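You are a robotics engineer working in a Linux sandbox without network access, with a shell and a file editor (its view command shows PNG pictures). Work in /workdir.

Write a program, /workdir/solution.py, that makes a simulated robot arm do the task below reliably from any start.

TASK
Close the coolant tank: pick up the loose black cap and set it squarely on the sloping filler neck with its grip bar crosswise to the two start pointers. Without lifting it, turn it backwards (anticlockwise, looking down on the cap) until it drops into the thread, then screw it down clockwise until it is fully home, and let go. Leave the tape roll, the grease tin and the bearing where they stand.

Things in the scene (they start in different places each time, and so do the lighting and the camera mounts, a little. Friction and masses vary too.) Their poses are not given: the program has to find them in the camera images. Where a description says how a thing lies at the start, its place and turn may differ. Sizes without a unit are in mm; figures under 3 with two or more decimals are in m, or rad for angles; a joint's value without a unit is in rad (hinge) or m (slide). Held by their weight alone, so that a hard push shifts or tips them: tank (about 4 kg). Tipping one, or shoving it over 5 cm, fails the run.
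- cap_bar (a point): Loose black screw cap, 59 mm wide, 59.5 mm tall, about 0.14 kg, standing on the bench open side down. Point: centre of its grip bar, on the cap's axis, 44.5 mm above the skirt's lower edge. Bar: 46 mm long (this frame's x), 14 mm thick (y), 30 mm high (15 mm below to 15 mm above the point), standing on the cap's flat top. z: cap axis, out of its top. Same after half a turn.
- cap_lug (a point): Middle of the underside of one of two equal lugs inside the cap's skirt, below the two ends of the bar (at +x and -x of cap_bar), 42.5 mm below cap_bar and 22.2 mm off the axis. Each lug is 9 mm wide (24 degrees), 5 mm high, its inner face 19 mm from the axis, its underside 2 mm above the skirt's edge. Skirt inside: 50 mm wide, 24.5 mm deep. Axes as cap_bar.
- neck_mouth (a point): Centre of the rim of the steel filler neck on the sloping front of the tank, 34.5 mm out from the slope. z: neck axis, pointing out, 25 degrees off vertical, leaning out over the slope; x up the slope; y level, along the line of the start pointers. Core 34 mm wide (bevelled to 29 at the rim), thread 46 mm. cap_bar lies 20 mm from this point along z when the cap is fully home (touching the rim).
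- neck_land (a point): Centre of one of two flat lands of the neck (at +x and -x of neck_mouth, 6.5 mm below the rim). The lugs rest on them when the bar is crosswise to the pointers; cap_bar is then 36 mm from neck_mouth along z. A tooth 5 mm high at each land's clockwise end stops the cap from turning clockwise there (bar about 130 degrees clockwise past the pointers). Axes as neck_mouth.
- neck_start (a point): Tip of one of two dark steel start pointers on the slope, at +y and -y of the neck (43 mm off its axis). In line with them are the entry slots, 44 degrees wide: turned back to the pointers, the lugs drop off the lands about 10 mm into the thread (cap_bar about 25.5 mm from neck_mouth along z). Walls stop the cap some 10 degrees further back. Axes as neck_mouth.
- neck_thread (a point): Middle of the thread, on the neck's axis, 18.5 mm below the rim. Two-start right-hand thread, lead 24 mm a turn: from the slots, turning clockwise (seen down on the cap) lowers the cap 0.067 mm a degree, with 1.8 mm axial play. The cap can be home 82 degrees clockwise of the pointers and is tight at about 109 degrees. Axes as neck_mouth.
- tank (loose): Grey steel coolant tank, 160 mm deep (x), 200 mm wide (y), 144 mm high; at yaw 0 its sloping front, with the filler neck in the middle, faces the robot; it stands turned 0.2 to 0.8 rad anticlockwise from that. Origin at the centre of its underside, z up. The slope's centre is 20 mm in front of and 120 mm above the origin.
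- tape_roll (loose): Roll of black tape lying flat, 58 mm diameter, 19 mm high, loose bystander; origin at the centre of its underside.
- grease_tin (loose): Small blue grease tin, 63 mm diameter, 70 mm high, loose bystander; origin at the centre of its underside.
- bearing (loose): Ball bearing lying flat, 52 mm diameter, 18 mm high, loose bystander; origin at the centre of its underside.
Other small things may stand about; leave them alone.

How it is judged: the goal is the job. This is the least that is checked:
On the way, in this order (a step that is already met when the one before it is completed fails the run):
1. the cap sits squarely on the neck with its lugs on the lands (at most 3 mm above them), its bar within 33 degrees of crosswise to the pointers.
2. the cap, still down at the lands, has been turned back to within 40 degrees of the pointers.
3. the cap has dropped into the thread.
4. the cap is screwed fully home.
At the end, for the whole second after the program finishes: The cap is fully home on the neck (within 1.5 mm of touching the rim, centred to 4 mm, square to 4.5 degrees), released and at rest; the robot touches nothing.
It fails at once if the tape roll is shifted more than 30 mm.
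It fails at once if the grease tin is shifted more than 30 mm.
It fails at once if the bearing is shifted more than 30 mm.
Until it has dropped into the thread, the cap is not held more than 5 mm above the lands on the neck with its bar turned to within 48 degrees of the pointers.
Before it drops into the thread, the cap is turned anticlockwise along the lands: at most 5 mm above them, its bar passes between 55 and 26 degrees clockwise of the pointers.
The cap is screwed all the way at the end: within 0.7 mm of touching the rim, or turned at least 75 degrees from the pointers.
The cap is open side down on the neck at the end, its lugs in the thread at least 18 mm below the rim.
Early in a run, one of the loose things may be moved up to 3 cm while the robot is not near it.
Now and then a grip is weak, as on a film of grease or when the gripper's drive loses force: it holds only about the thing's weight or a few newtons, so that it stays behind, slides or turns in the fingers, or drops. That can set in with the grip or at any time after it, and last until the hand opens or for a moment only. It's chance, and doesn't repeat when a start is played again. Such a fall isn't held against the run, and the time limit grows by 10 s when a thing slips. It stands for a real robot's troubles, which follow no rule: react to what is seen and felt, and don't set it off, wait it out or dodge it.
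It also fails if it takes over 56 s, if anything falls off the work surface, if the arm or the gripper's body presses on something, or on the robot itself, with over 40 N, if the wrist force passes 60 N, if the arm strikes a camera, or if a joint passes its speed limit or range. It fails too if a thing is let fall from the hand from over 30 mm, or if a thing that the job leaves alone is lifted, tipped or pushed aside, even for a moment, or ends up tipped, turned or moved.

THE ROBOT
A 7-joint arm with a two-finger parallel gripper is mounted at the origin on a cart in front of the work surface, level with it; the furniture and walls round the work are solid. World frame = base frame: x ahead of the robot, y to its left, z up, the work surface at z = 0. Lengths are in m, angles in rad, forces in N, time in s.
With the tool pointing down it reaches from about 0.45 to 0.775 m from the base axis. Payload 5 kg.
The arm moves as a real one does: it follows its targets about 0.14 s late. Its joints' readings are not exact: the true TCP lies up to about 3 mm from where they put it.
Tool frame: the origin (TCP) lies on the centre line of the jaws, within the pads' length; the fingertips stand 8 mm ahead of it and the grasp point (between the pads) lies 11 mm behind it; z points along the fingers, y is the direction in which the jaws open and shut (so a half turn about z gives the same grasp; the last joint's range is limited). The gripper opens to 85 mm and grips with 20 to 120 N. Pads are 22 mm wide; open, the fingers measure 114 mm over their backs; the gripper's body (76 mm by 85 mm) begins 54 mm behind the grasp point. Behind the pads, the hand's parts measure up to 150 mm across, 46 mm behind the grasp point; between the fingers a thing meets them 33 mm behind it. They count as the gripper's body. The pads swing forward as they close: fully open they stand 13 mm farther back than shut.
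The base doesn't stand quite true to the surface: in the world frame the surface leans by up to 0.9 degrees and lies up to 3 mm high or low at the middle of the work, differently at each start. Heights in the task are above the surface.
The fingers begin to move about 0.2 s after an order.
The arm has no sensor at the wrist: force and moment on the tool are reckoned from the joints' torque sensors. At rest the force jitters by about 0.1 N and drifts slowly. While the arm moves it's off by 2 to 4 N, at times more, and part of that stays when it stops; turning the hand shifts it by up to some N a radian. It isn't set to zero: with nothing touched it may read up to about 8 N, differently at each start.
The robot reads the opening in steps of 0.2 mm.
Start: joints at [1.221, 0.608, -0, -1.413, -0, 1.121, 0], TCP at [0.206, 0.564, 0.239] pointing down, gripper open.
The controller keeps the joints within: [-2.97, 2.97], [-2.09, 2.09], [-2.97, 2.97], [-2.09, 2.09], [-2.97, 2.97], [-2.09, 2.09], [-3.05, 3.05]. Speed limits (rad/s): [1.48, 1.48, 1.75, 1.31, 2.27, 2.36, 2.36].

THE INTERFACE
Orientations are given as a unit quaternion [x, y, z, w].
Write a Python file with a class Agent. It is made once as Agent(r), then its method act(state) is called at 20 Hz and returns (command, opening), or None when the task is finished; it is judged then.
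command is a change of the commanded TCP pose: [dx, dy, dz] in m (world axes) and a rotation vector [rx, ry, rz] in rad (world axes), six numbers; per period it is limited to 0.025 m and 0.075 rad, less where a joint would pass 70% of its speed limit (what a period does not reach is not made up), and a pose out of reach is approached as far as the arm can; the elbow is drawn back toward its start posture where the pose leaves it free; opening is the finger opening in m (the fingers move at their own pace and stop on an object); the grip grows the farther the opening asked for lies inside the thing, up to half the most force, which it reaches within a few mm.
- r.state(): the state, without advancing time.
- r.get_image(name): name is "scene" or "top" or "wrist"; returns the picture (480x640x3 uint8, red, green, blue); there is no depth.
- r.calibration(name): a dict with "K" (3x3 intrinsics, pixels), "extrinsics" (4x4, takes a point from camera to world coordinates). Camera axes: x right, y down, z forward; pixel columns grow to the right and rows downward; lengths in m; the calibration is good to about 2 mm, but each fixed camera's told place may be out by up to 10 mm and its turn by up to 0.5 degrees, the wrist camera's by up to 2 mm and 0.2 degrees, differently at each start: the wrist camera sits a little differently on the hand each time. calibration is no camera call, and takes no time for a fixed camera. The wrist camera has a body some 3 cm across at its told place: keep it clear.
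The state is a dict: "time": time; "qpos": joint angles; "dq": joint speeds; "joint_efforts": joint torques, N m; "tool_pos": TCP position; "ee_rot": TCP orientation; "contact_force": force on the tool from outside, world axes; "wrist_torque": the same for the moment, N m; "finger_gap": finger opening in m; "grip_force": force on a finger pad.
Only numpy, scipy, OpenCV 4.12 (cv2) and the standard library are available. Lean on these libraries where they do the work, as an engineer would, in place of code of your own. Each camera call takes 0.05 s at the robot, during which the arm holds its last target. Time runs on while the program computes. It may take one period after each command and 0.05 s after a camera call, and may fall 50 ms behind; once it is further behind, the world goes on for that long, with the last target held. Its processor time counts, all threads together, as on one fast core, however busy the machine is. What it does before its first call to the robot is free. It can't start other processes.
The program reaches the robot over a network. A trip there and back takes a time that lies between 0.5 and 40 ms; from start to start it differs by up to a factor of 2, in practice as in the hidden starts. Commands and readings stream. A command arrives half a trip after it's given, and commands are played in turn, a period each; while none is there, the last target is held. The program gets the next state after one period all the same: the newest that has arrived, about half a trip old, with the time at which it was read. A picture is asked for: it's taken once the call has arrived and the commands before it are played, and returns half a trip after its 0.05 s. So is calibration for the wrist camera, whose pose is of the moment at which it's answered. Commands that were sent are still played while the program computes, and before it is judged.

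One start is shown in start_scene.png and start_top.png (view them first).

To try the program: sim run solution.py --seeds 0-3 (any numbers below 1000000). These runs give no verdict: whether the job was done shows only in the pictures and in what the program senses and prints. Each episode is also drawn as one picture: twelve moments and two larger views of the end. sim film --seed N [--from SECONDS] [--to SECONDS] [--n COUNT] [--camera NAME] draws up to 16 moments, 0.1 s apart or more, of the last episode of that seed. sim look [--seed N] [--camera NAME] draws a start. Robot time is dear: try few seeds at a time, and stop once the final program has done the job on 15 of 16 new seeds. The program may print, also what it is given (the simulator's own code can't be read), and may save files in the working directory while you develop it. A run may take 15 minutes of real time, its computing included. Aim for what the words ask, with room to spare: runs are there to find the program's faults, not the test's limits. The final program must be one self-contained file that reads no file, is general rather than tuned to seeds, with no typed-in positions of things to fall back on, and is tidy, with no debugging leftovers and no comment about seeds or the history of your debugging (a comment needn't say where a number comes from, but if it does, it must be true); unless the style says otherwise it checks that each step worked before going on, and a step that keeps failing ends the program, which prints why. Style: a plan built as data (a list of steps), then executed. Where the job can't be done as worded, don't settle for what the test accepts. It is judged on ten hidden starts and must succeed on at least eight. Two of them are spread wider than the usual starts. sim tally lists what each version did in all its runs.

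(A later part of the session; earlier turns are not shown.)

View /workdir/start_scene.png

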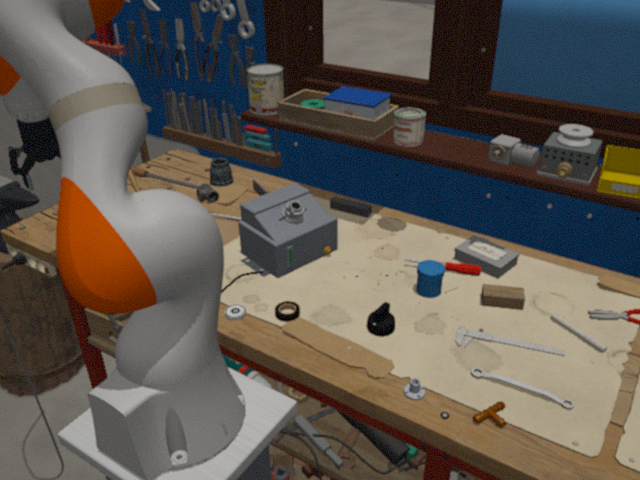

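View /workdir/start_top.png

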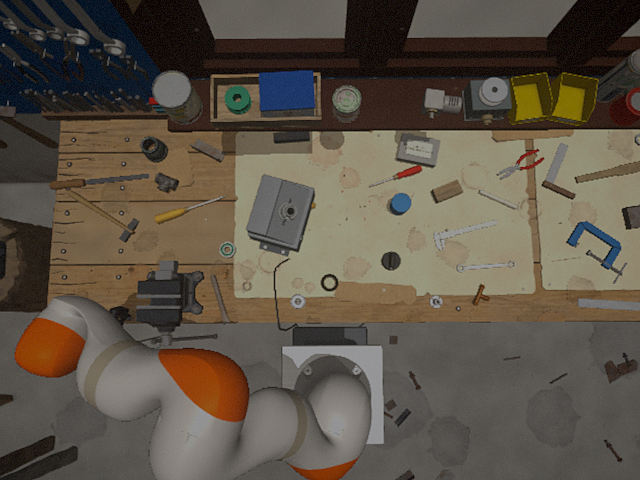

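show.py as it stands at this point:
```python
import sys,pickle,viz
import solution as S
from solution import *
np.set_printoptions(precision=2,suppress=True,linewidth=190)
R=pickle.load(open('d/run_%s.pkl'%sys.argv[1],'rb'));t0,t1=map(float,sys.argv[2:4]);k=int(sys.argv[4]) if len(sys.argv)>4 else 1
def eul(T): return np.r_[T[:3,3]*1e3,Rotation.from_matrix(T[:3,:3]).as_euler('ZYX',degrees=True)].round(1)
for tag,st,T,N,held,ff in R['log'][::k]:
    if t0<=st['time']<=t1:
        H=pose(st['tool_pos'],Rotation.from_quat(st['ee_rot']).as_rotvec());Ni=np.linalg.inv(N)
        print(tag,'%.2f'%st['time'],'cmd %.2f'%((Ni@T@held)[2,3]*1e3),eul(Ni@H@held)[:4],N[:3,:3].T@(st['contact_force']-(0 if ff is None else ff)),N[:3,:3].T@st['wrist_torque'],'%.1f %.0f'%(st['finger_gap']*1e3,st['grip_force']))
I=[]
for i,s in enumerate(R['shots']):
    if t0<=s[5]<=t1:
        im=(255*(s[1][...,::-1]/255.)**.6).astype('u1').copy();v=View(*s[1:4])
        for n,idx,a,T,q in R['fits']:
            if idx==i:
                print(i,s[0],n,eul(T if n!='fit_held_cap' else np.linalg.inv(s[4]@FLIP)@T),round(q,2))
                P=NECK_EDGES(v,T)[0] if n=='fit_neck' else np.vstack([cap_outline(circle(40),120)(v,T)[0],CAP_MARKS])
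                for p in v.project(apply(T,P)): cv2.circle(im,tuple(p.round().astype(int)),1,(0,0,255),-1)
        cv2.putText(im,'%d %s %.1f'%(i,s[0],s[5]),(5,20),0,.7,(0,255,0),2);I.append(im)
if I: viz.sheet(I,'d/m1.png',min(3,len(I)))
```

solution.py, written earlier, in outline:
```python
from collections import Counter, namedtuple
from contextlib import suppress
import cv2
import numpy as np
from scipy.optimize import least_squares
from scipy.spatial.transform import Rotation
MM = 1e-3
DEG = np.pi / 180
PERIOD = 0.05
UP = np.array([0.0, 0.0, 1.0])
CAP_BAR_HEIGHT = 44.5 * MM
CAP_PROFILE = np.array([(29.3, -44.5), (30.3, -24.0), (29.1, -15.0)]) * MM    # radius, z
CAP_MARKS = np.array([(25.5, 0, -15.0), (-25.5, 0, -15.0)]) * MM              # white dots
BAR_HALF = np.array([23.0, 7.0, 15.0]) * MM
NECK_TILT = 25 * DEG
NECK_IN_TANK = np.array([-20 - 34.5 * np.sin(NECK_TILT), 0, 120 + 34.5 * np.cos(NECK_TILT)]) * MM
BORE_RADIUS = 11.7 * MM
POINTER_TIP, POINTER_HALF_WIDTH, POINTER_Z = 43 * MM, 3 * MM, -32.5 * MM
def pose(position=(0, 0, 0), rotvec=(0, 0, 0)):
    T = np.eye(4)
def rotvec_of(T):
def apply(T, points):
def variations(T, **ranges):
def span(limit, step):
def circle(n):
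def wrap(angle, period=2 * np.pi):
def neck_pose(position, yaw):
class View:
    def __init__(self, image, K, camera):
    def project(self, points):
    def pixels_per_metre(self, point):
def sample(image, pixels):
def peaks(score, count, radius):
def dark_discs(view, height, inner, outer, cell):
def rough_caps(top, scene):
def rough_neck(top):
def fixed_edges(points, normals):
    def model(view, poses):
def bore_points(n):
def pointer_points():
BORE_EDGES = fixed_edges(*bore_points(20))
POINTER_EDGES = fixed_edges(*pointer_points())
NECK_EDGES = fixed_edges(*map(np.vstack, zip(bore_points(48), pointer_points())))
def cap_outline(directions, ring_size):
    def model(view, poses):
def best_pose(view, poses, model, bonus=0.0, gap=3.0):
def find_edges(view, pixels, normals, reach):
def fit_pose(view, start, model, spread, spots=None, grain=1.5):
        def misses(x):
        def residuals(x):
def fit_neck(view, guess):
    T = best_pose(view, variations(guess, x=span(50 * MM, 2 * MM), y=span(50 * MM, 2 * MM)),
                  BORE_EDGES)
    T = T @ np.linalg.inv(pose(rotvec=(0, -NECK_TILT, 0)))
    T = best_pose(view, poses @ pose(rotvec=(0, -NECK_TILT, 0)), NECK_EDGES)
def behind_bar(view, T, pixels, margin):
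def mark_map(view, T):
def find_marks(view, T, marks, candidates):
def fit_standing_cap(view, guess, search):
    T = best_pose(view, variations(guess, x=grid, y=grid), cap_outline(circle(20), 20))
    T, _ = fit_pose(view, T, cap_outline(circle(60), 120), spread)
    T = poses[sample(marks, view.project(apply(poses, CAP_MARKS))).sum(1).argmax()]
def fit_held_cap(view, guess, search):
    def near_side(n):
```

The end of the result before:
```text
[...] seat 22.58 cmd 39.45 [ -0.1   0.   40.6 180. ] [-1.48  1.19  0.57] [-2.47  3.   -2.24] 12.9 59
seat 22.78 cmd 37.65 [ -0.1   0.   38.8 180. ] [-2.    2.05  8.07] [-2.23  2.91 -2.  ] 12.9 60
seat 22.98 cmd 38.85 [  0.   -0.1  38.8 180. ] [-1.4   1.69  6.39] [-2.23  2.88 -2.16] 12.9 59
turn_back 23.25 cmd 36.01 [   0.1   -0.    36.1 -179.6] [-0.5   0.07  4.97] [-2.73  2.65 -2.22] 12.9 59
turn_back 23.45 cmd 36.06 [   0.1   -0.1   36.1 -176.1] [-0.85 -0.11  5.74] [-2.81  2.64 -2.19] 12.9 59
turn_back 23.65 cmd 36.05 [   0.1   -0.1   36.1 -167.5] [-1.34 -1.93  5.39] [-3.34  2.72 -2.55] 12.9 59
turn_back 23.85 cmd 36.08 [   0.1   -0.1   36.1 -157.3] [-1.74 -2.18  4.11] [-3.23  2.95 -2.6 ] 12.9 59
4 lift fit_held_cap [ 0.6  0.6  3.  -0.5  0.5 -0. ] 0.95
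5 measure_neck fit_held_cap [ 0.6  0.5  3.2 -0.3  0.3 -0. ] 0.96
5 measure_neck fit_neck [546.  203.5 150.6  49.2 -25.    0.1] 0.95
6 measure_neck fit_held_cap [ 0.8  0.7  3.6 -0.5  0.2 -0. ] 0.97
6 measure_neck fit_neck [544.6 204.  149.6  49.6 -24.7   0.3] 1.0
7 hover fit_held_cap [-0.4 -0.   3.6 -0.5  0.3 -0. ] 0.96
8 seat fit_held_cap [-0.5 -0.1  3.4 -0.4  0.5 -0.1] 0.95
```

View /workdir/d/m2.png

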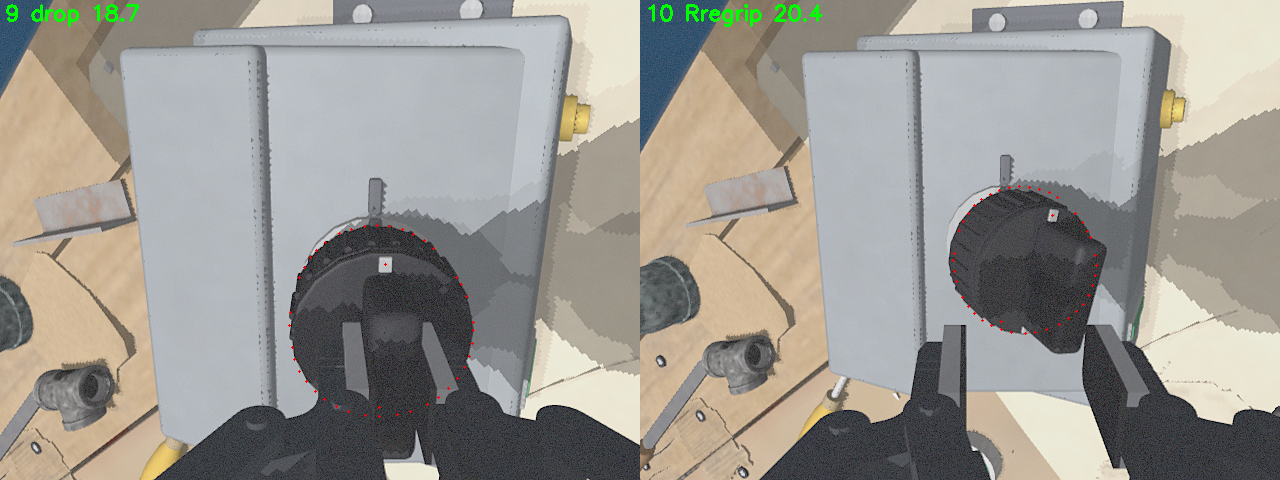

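```bash
cd /workdir; python3 show.py 63432 29.2 31.2 | cut -c1-150; python3 show.py 84316 22.8 25.4 2| cut -c1-150;  python3 show.py 27057 15 23.7 3 | cut -c1-150
```

```bash
cd /workdir; cat > t6.py <<'E'
import sys,pickle,glob
import solution as S
from solution import *
np.set_printoptions(precision=2,suppress=True,linewidth=190)
inv=np.linalg.inv
def eul(T): return np.r_[T[:3,3]*1e3,Rotation.from_matrix(T[:3,:3]).as_euler('ZYX',degrees=True)]
RS=[pickle.load(open(f,'rb')) for f in glob.glob('d/run_*.pkl')]
for R in RS: R['V']={i:View(*s[1:4]) for i,s in enumerate(R['shots']) if s[0] in('aim_at_cap','lift','seat','inspect','hover')}
for prof in eval(sys.argv[1]):
    S.CAP_PROFILE=np.array(prof)*MM;out=[]
    for R in RS:
        N=[l[3] for l in R['log'] if l[0]=='hover']
        if not N: continue
        N=N[0];o={}
        for n,i,a,T,q in R['fits']:
            tag=R['shots'][i][0];H=R['shots'][i][4]
            if tag in('aim_at_cap','inspect'): o[tag]=fit_standing_cap(R['V'][i],T,.003)[0]
            if tag in('lift','seat') and tag not in o: o[tag]=fit_held_cap(R['V'][i],T,False)[0];o['H'+tag]=H
        if 'inspect' not in o or 'seat' not in o: continue
        L=pose((0,0,-.015))@o['lift']
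        out.append(np.r_[eul(inv(o['aim_at_cap'])@L)[[0,2]],eul(inv(o['Hlift']@FLIP)@o['lift'])[4],eul(inv(N)@o['seat'])[2]-36,eul(inv(N)@o['inspect'])[2]-20,o['aim_at_cap'][2,3]*1e3-44.5-N[2,3]*1e3+151.3])
    print(prof,np.median(out,0),np.std(out,0))
print('dx dz(held-standing) pitch seat inspect standing-vs-neck')
E
python3 t6.py "[[(29.3,-44.5),(30.3,-24),(29.1,-15)],[(29.3,-44.5),(30.6,-24),(29.1,-15)],[(29.6,-44.5),(30.6,-24),(29.1,-15)],[(29.6,-44.5),(30.6,-24),(29.4,-15)],[(29.5,-44.5),(30.7,-22),(29.0,-15)],[(29.5,-44.5),(30.5,-20),(28.8,-15)]]"
```

```text
screw 29.22 cmd 20.40 [   0.1   -0.    20.9 -169. ] [-0.17 -0.4   5.08] [-3.    2.35 -2.24] 12.9 59
screw 29.27 cmd 20.24 [   0.1   -0.    20.7 -171.6] [0.23 0.35 4.54] [-2.63  2.31 -2.04] 12.9 59
screw 29.32 cmd 20.09 [   0.1   -0.    20.6 -174.1] [-0.93  0.58  4.  ] [-2.54  2.76 -2.2 ] 12.9 59
screw 29.37 cmd 20.08 [   0.1   -0.    20.4 -176.5] [-3.08  1.4   5.77] [-2.46  3.34 -2.49] 12.9 59
screw 29.42 cmd 20.09 [   0.1   -0.    20.3 -178.7] [-3.14  0.42  5.94] [-2.67  3.38 -2.62] 12.9 59
screw 29.47 cmd 20.10 [  0.1  -0.   20.2 179.4] [-1.86  0.9   5.6 ] [-2.44  3.02 -2.24] 12.9 59
screw 29.52 cmd 20.11 [  0.1  -0.   20.2 177.9] [-3.24  0.6   7.02] [-2.58  3.47 -2.53] 12.9 59
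screw 29.57 cmd 20.13 [  0.1   0.   20.2 176.8] [-2.97  2.39  8.09] [-2.2   3.29 -2.26] 12.9 60
screw 29.62 cmd 20.17 [  0.1   0.   20.2 176. ] [-3.27  2.44  7.44] [-2.15  3.41 -2.31] 12.9 60
tighten 29.67 cmd 20.20 [  0.1   0.   20.2 175.5] [-3.22  1.82  6.69] [-2.39  3.38 -2.37] 12.9 59
tighten 29.72 cmd 20.22 [  0.1   0.   20.2 175.1] [-3.5   1.9   6.41] [-2.54  3.4  -2.45] 12.9 59
tighten 29.77 cmd 20.24 [  0.    0.   20.2 174.6] [-4.59  2.53  4.89] [-2.28  3.75 -2.52] 12.9 59
tighten 29.82 cmd 20.23 [  0.    0.1  20.2 174. ] [-3.55  2.2   4.51] [-2.39  3.42 -2.34] 12.9 59
tighten 29.87 cmd 20.23 [  0.    0.1  20.2 173.3] [-3.93  2.33  3.87] [-2.36  3.53 -2.4 ] 12.9 59
tighten 29.92 cmd 20.21 [  0.    0.1  20.2 172.6] [-4.02  1.89  3.55] [-2.48  3.61 -2.45] 12.9 59
tighten 29.97 cmd 20.20 [ -0.    0.1  20.2 171.9] [-3.41  0.75  3.62] [-2.81  3.37 -2.39] 12.9 59
tighten 30.02 cmd 20.18 [ -0.    0.1  20.2 171.2] [-2.82  0.95  4.76] [-2.9   3.09 -2.23] 12.9 59
tighten 30.07 cmd 20.18 [ -0.    0.1  20.2 170.5] [-2.24  2.08  4.42] [-2.4   2.99 -1.99] 12.9 59
tighten 30.12 cmd 20.17 [ -0.1   0.1  20.2 169.8] [-2.88  1.99  4.18] [-2.28  3.24 -2.08] 12.9 59
tighten 30.17 cmd 20.16 [ -0.    0.2  20.2 169.1] [-3.42  1.41  3.91] [-2.41  3.43 -2.23] 12.9 59
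tighten 30.22 cmd 20.15 [ -0.    0.2  20.2 168.4] [-3.59  1.58  4.18] [-2.35  3.46 -2.22] 12.9 59
tighten 30.27 cmd 20.14 [ -0.    0.2  20.2 167.6] [-2.84  3.35  4.81] [-1.86  3.2  -1.9 ] 12.9 59
tighten 30.32 cmd 20.14 [ -0.1   0.2  20.1 166.9] [-2.84  3.61  3.92] [-1.58  3.27 -1.87] 12.9 59
tighten 30.37 cmd 20.14 [ -0.1   0.2  20.1 166.2] [-2.12  3.06  4.09] [-1.77  3.06 -1.76] 12.9 59
tighten 30.42 cmd 20.14 [ -0.    0.2  20.1 165.7] [-2.46  1.83  4.55] [-2.21  3.06 -1.84] 12.9 59
tighten 30.47 cmd 20.14 [ -0.    0.2  20.1 165.3] [-1.42  2.06  4.88] [-2.19  2.77 -1.62] 12.9 59
release 30.52 cmd 20.14 [ -0.    0.2  20.1 165.2] [-1.72  2.08  4.62] [-2.15  2.85 -1.68] 12.9 59
release 30.57 cmd 20.14 [ -0.1   0.2  20.1 165.1] [-1.61  2.04  4.44] [-2.16  2.84 -1.69] 12.9 59
release 30.62 cmd 20.14 [ -0.1   0.2  20.1 165. ] [-1.74  2.11  4.47] [-2.14  2.87 -1.68] 12.9 59
release 30.67 cmd 20.14 [ -0.1   0.2  20.1 165. ] [-1.73  2.15  4.51] [-2.14  2.87 -1.68] 12.9 59
release 30.72 cmd 20.14 [ -0.    0.1  20.1 165. ] [0.74 0.77 0.84] [-2.44  2.61 -1.87] 17.8 0
release 30.77 cmd 20.14 [  0.1   0.   20.1 165. ] [0.59 1.12 0.89] [-2.32  2.59 -1.83] 25.1 0
release 30.82 cmd 20.14 [  0.1   0.   20.1 165. ] [0.34 1.11 1.02] [-2.39  2.64 -1.88] 32.4 0
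release 30.87 cmd 20.14 [  0.1   0.   20.1 165. ] [0.47 1.17 0.92] [-2.37  2.65 -1.88] 35.9 0
release 30.92 cmd 20.14 [  0.1   0.   20.1 165. ] [0.37 1.03 0.73] [-2.41  2.67 -1.89] 36.1 0
release 30.97 cmd 20.32 [  0.1   0.   20.1 165. ] [0.37 1.01 0.56] [-2.36  2.66 -1.87] 36.1 0
release 31.02 cmd 21.17 [  0.1   0.   20.2 165. ] [0.52 0.86 0.41] [-2.37  2.62 -1.86] 36.1 0
release 31.07 cmd 23.23 [  0.1   0.1  20.4 165. ] [0.78 0.87 0.59] [-2.45  2.49 -1.79] 36.1 0
release 31.12 cmd 26.84 [  0.1   0.1  21.2 165. ] [-0.48  1.19  0.53] [-2.47  2.87 -2.03] 36.1 0
release 31.17 cmd 32.01 [  0.1   0.1  22.8 165. ] [-0.21  1.37  0.27] [-2.38  2.79 -1.95] 36.1 0
screw 22.87 cmd 19.83 [  0.   -0.   19.9 177.9] [-0.25  0.42  2.3 ] [0.83 1.13 1.05] 13.1 50
screw 22.97 cmd 19.79 [ -0.   -0.1  19.9 176. ] [-1.69  0.    4.94] [0.93 1.26 1.12] 13.1 50
tighten 23.07 cmd 19.80 [ -0.   -0.1  19.9 175.1] [-1.73  0.35  5.4 ] [0.97 1.26 1.15] 13.1 50
tighten 23.17 cmd 19.80 [ -0.   -0.1  19.9 174. ] [-1.8   0.1   4.88] [0.9  1.3  1.11] 13.1 50
tighten 23.27 cmd 19.81 [ -0.   -0.1  19.9 172.6] [-2.65  0.5   6.05] [1.15 1.23 1.26] 13.1 49
tighten 23.37 cmd 19.82 [ -0.   -0.   19.8 171.2] [-3.09  0.65  4.66] [1.04 1.43 1.31] 13.1 49
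tighten 23.47 cmd 19.81 [ -0.1  -0.   19.8 169.8] [-1.95  0.05  3.67] [0.85 1.36 1.06] 13.1 49
tighten 23.57 cmd 19.79 [ -0.1  -0.   19.8 168.4] [-2.51  2.32  4.02] [1.21 1.45 1.37] 13.1 49
tighten 23.67 cmd 19.77 [ -0.1   0.   19.8 166.9] [-2.41  1.14  5.41] [1.17 1.27 1.17] 13.1 49
tighten 23.77 cmd 19.78 [ -0.1   0.   19.8 165.5] [-3.05  2.05  3.88] [1.18 1.55 1.38] 13.1 49
tighten 23.87 cmd 19.74 [ -0.1   0.   19.8 164.1] [-2.31  1.73  2.29] [0.99 1.63 1.28] 13.1 49
tighten 23.97 cmd 19.68 [ -0.1   0.   19.8 162.6] [-3.18  1.19  2.78] [0.91 1.74 1.3 ] 13.1 49
tighten 24.07 cmd 19.65 [ -0.1   0.   19.7 161.2] [-2.17  0.38  5.31] [1.03 1.29 1.15] 13.1 49
tighten 24.17 cmd 19.65 [ -0.    0.   19.7 159.8] [-1.68  2.    5.73] [1.29 1.17 1.42] 13.1 49
tighten 24.27 cmd 19.66 [ -0.    0.   19.7 158.3] [-2.35  0.99  3.98] [1.05 1.36 1.39] 13.1 49
tighten 24.37 cmd 19.61 [  0.    0.1  19.7 156.9] [-0.58  1.01  4.16] [1.07 1.06 1.26] 13.1 49
tighten 24.47 cmd 19.60 [  0.    0.1  19.7 155.5] [-1.82  1.33  4.85] [1.17 1.12 1.53] 13.1 49
tighten 24.57 cmd 19.59 [  0.1   0.   19.6 154.1] [-1.2   1.32  3.59] [1.06 1.18 1.6 ] 13.1 49
tighten 24.67 cmd 19.55 [  0.1   0.   19.6 152.6] [-0.56  1.5   4.21] [1.11 0.99 1.6 ] 13.1 49
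tighten 24.77 cmd 19.55 [  0.1   0.   19.6 151.2] [-0.43  3.67  4.88] [1.44 0.91 1.95] 13.1 49
tighten 24.87 cmd 19.55 [  0.1   0.1  19.6 150.3] [0.28 2.89 5.  ] [1.36 0.62 1.77] 13.1 49
release 24.97 cmd 19.55 [  0.1   0.1  19.6 150.1] [0.65 3.12 5.17] [1.41 0.55 1.79] 13.1 49
release 25.07 cmd 19.55 [  0.1   0.1  19.6 150. ] [0.89 3.33 5.19] [1.4  0.49 1.76] 13.1 49
release 25.17 cmd 19.55 [  0.1  -0.   19.5 149.9] [0.59 1.88 2.68] [0.98 0.64 1.19] 25.3 0
release 25.27 cmd 19.55 [  0.   -0.   19.5 149.9] [0.64 1.88 2.94] [1.02 0.57 1.2 ] 35.9 0
release 25.37 cmd 19.73 [  0.   -0.   19.5 149.9] [0.81 1.92 2.88] [1.04 0.57 1.19] 36.1 0
turn_back 15.17 cmd 35.98 [   0.1    0.1   36.  -179.8] [0.94 0.28 5.25] [0.18 0.43 0.31] 12.9 59
turn_back 15.32 cmd 35.98 [   0.    -0.1   36.1 -178.6] [0.32 0.47 5.38] [-0.22  0.48  0.36] 12.9 59
turn_back 15.47 cmd 35.97 [   0.    -0.1   36.1 -174.3] [0.72 0.27 5.28] [-0.21  0.49  0.3 ] 12.9 59
turn_back 15.62 cmd 35.98 [   0.    -0.1   36.  -167.5] [1.32 2.44 4.99] [-0.17  0.47  0.38] 12.9 59
turn_back 15.77 cmd 35.96 [   0.    -0.1   36.  -159.9] [1.42 1.22 4.89] [-0.15  0.44  0.14] 12.9 59
turn_back 15.92 cmd 35.98 [   0.    -0.1   36.  -152.2] [1.75 2.8  3.43] [-0.1   0.54  0.12] 12.9 59
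turn_back 16.07 cmd 35.90 [   0.    -0.    36.  -144.5] [-0.48  2.58  4.44] [-0.08  0.44 -0.04] 12.9 59
turn_back 16.22 cmd 35.90 [   0.    -0.    35.9 -136.8] [-1.37  5.24  5.51] [-0.05  0.34  0.1 ] 12.9 59
turn_back 16.37 cmd 35.90 [   0.    -0.    35.9 -129.1] [0.67 6.84 3.73] [-0.02  0.45  0.05] 12.9 59
turn_back 16.52 cmd 35.86 [   0.     0.    35.9 -121.4] [-0.    5.81  3.54] [-0.    0.46 -0.16] 12.9 59
turn_back 16.67 cmd 35.79 [   0.     0.1   35.8 -113.7] [-1.85  5.7   3.4 ] [ 0.02  0.47 -0.21] 12.9 59
turn_back 16.82 cmd 35.72 [   0.     0.1   35.8 -106. ] [-2.42  7.34  4.49] [ 0.1   0.4  -0.16] 12.9 59
turn_back 16.97 cmd 35.66 [ -0.    0.2  35.7 -98.5] [-3.12  8.21  0.67] [-0.02  0.63 -0.19] 12.9 59
turn_back 17.12 cmd 35.53 [ -0.    0.2  35.6 -92.9] [-1.6   7.56  0.89] [ 0.01  0.62 -0.41] 12.9 58
turn_back 17.27 cmd 35.44 [ -0.1   0.3  35.5 -90.6] [-3.3   8.24  0.59] [-0.02  0.64 -0.28] 12.9 58
drop 17.42 cmd 35.44 [ -0.    0.4  35.4 -90.1] [-3.58  7.75  0.4 ] [-0.03  0.64 -0.28] 12.9 58
drop 17.57 cmd 34.09 [ -0.    0.4  35.1 -90. ] [-3.35  8.03  0.9 ] [ 0.    0.63 -0.29] 12.9 58
drop 17.72 cmd 32.74 [ -0.    0.5  33.9 -90. ] [-3.78  8.86  0.28] [-0.03  0.65 -0.22] 12.9 58
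drop 17.87 cmd 31.39 [ -0.    0.6  32.6 -90. ] [-4.57  8.13  1.2 ] [ 0.03  0.59 -0.2 ] 12.9 58
drop 18.02 cmd 30.04 [ -0.    0.7  31.2 -90. ] [-3.63  7.81  0.91] [ 0.02  0.62 -0.29] 12.9 58
drop 18.17 cmd 28.69 [ -0.    0.8  29.9 -90. ] [-3.47  7.9   1.15] [ 0.02  0.61 -0.28] 12.9 58
drop 18.32 cmd 27.34 [ -0.    0.8  28.5 -90. ] [-3.41  6.93 -0.08] [-0.07  0.68 -0.36] 12.9 58
drop 18.47 cmd 26.89 [ -0.    0.9  27.4 -90. ] [-3.56  6.48  0.08] [-0.04  0.65 -0.35] 12.9 58
drop 18.62 cmd 26.44 [ -0.    0.9  26.8 -90. ] [-3.26  6.49  0.51] [-0.02  0.63 -0.38] 12.9 58
drop 18.77 cmd 25.99 [ -0.    0.9  26.4 -90. ] [-3.58  6.88  0.13] [-0.04  0.67 -0.34] 12.9 58
drop 18.92 cmd 25.54 [ -0.    0.9  25.9 -90. ] [-3.66  7.61  1.45] [-0.03  0.65 -0.28] 12.9 59
drop 19.07 cmd 25.09 [  0.    0.9  25.6 -90. ] [-3.92  8.07  6.95] [ 0.12  0.67 -0.28] 12.9 59
drop 19.22 cmd 25.56 [  0.    0.9  25.5 -90. ] [-4.17  8.28  6.91] [ 0.16  0.7  -0.28] 12.9 59
screw 19.43 cmd 25.69 [  0.1   1.   25.8 -89.9] [-3.82  7.8   5.66] [ 0.01  0.65 -0.27] 12.9 59
screw 19.57 cmd 25.54 [  0.    1.   25.7 -90.5] [-3.4   7.74  4.95] [-0.01  0.65 -0.29] 12.9 59
screw 19.73 cmd 25.14 [  0.    1.1  25.5 -93.6] [-3.01  8.94  6.78] [ 0.12  0.65 -0.23] 12.9 59
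screw 19.88 cmd 24.71 [ -0.    1.2  25.2 -99.9] [-4.48  9.34  8.62] [ 0.15  0.83 -0.06] 12.9 60
screw 20.02 cmd 24.29 [   0.     1.3   24.7 -107.3] [-3.69  8.41  5.98] [ 0.08  0.63 -0.02] 12.9 59
screw 20.18 cmd 23.83 [   0.     1.4   24.3 -115. ] [-2.32  6.56  7.28] [ 0.17  0.57 -0.14] 12.9 59
screw 20.32 cmd 23.42 [  -0.     1.5   23.9 -122.7] [-2.55  6.96  9.8 ] [ 0.3   0.64 -0.01] 12.9 60
screw 20.48 cmd 23.00 [   0.1    1.5   23.4 -130.4] [-1.36  3.93  5.98] [ 0.07  0.4  -0.13] 12.9 59
screw 20.62 cmd 22.50 [   0.1    1.5   23.  -138.1] [0.86 6.16 6.12] [0.07 0.44 0.16] 12.9 59
screw 20.77 cmd 22.03 [   0.1    1.4   22.6 -145.9] [0.22 4.   7.12] [-0.05  0.26  0.15] 12.9 59
screw 20.93 cmd 21.58 [   0.1    1.4   22.1 -153.6] [0.91 2.79 6.52] [-0.05  0.32  0.16] 12.9 59
screw 21.07 cmd 21.13 [   0.1    1.4   21.6 -161.3] [0.35 3.05 7.47] [-0.03  0.33  0.32] 12.9 59
screw 21.23 cmd 20.70 [   0.1    1.4   21.2 -169. ] [0.39 1.36 5.  ] [-0.12  0.45  0.31] 12.9 59
screw 21.38 cmd 20.28 [   0.1    1.4   20.7 -176.5] [1.89 0.27 4.8 ] [-0.17  0.41  0.43] 12.9 59
screw 21.52 cmd 20.19 [  0.1   1.5  20.4 177.9] [ 0.18 -0.15  4.32] [0.09 0.55 0.37] 12.9 59
tighten 21.68 cmd 20.23 [  0.1   1.4  20.3 175.5] [-1.17  1.61  7.98] [0.04 0.47 0.47] 12.9 59
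tighten 21.82 cmd 20.32 [  0.    1.4  20.3 174. ] [-0.08  0.29  5.36] [-0.15  0.45  0.51] 12.9 59
tighten 21.98 cmd 20.34 [  0.    1.5  20.3 171.9] [-2.29 -0.42  4.84] [-0.29  0.46  0.42] 12.9 59
tighten 22.12 cmd 20.31 [ -0.    1.5  20.3 169.8] [-2.81  0.7   5.05] [-0.42  0.48  0.56] 12.9 59
tighten 22.27 cmd 20.30 [ -0.1   1.4  20.3 167.6] [-1.99 -0.24  3.72] [-0.43  0.62  0.63] 12.9 59
tighten 22.43 cmd 20.21 [ -0.1   1.4  20.3 165.5] [-1.55 -0.95  2.37] [-0.33  0.79  0.73] 12.9 59
tighten 22.57 cmd 20.14 [ -0.1   1.4  20.3 163.3] [-2.64 -2.44  4.59] [-0.25  0.88  0.69] 12.9 59
tighten 22.73 cmd 20.16 [ -0.1   1.3  20.3 161.2] [-3.27 -2.08  5.68] [-0.46  0.86  0.8 ] 12.9 59
tighten 22.88 cmd 20.21 [ -0.1   1.4  20.2 159. ] [-3.78 -1.41  6.82] [-0.36  0.62  0.79] 12.9 59
tighten 23.02 cmd 20.26 [ -0.1   1.5  20.2 156.9] [-2.77  0.08  4.1 ] [-0.26  0.59  1.04] 12.9 59
tighten 23.18 cmd 20.26 [ -0.1   1.5  20.2 155.3] [-1.53 -1.89  2.22] [-0.29  0.54  1.11] 12.9 59
release 23.32 cmd 20.26 [ -0.    1.5  20.2 155. ] [-1.59 -1.73  1.76] [-0.21  0.49  1.11] 12.9 59
release 23.48 cmd 20.26 [  0.1   1.6  20.2 155. ] [ 0.74 -0.86  3.49] [-0.07  0.39  0.63] 24.9 0
release 23.62 cmd 20.26 [  0.1   1.6  20.3 154.9] [ 0.28 -1.05  3.32] [-0.07  0.39  0.6 ] 36.1 0
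9 drop fit_held_cap [ 1.2  0.2  3.1  0.   0.5 -0.2] 0.91
```

```text
[(29.3, -44.5), (30.3, -24), (29.1, -15)] [0.55 1.54 0.5  1.79 1.14 0.73] [0.09 0.17 0.31 0.44 0.16 3.17]
[(29.3, -44.5), (30.6, -24), (29.1, -15)] [0.36 1.13 0.41 1.18 0.73 0.32] [0.13 0.24 0.32 0.46 0.12 3.13]
[(29.6, -44.5), (30.6, -24), (29.1, -15)] [ 0.6   1.73  1.01  1.21  0.35 -0.11] [0.18 0.33 0.31 0.48 0.14 3.23]
[(29.6, -44.5), (30.6, -24), (29.4, -15)] [ 0.53  1.87  0.84  0.29 -0.81 -1.08] [0.07 0.07 0.26 0.44 0.2  3.11]
[(29.5, -44.5), (30.7, -22), (29.0, -15)] [ 0.22  0.58  0.66  0.3   0.34 -0.01] [0.09 0.21 0.29 0.44 0.19 3.22]
[(29.5, -44.5), (30.5, -20), (28.8, -15)] [ 0.18  0.    0.62 -0.18  0.54  0.3 ] [0.12 0.33 0.3  0.38 0.22 3.29]
dx dz(held-standing) pitch seat inspect standing-vs-neck
```

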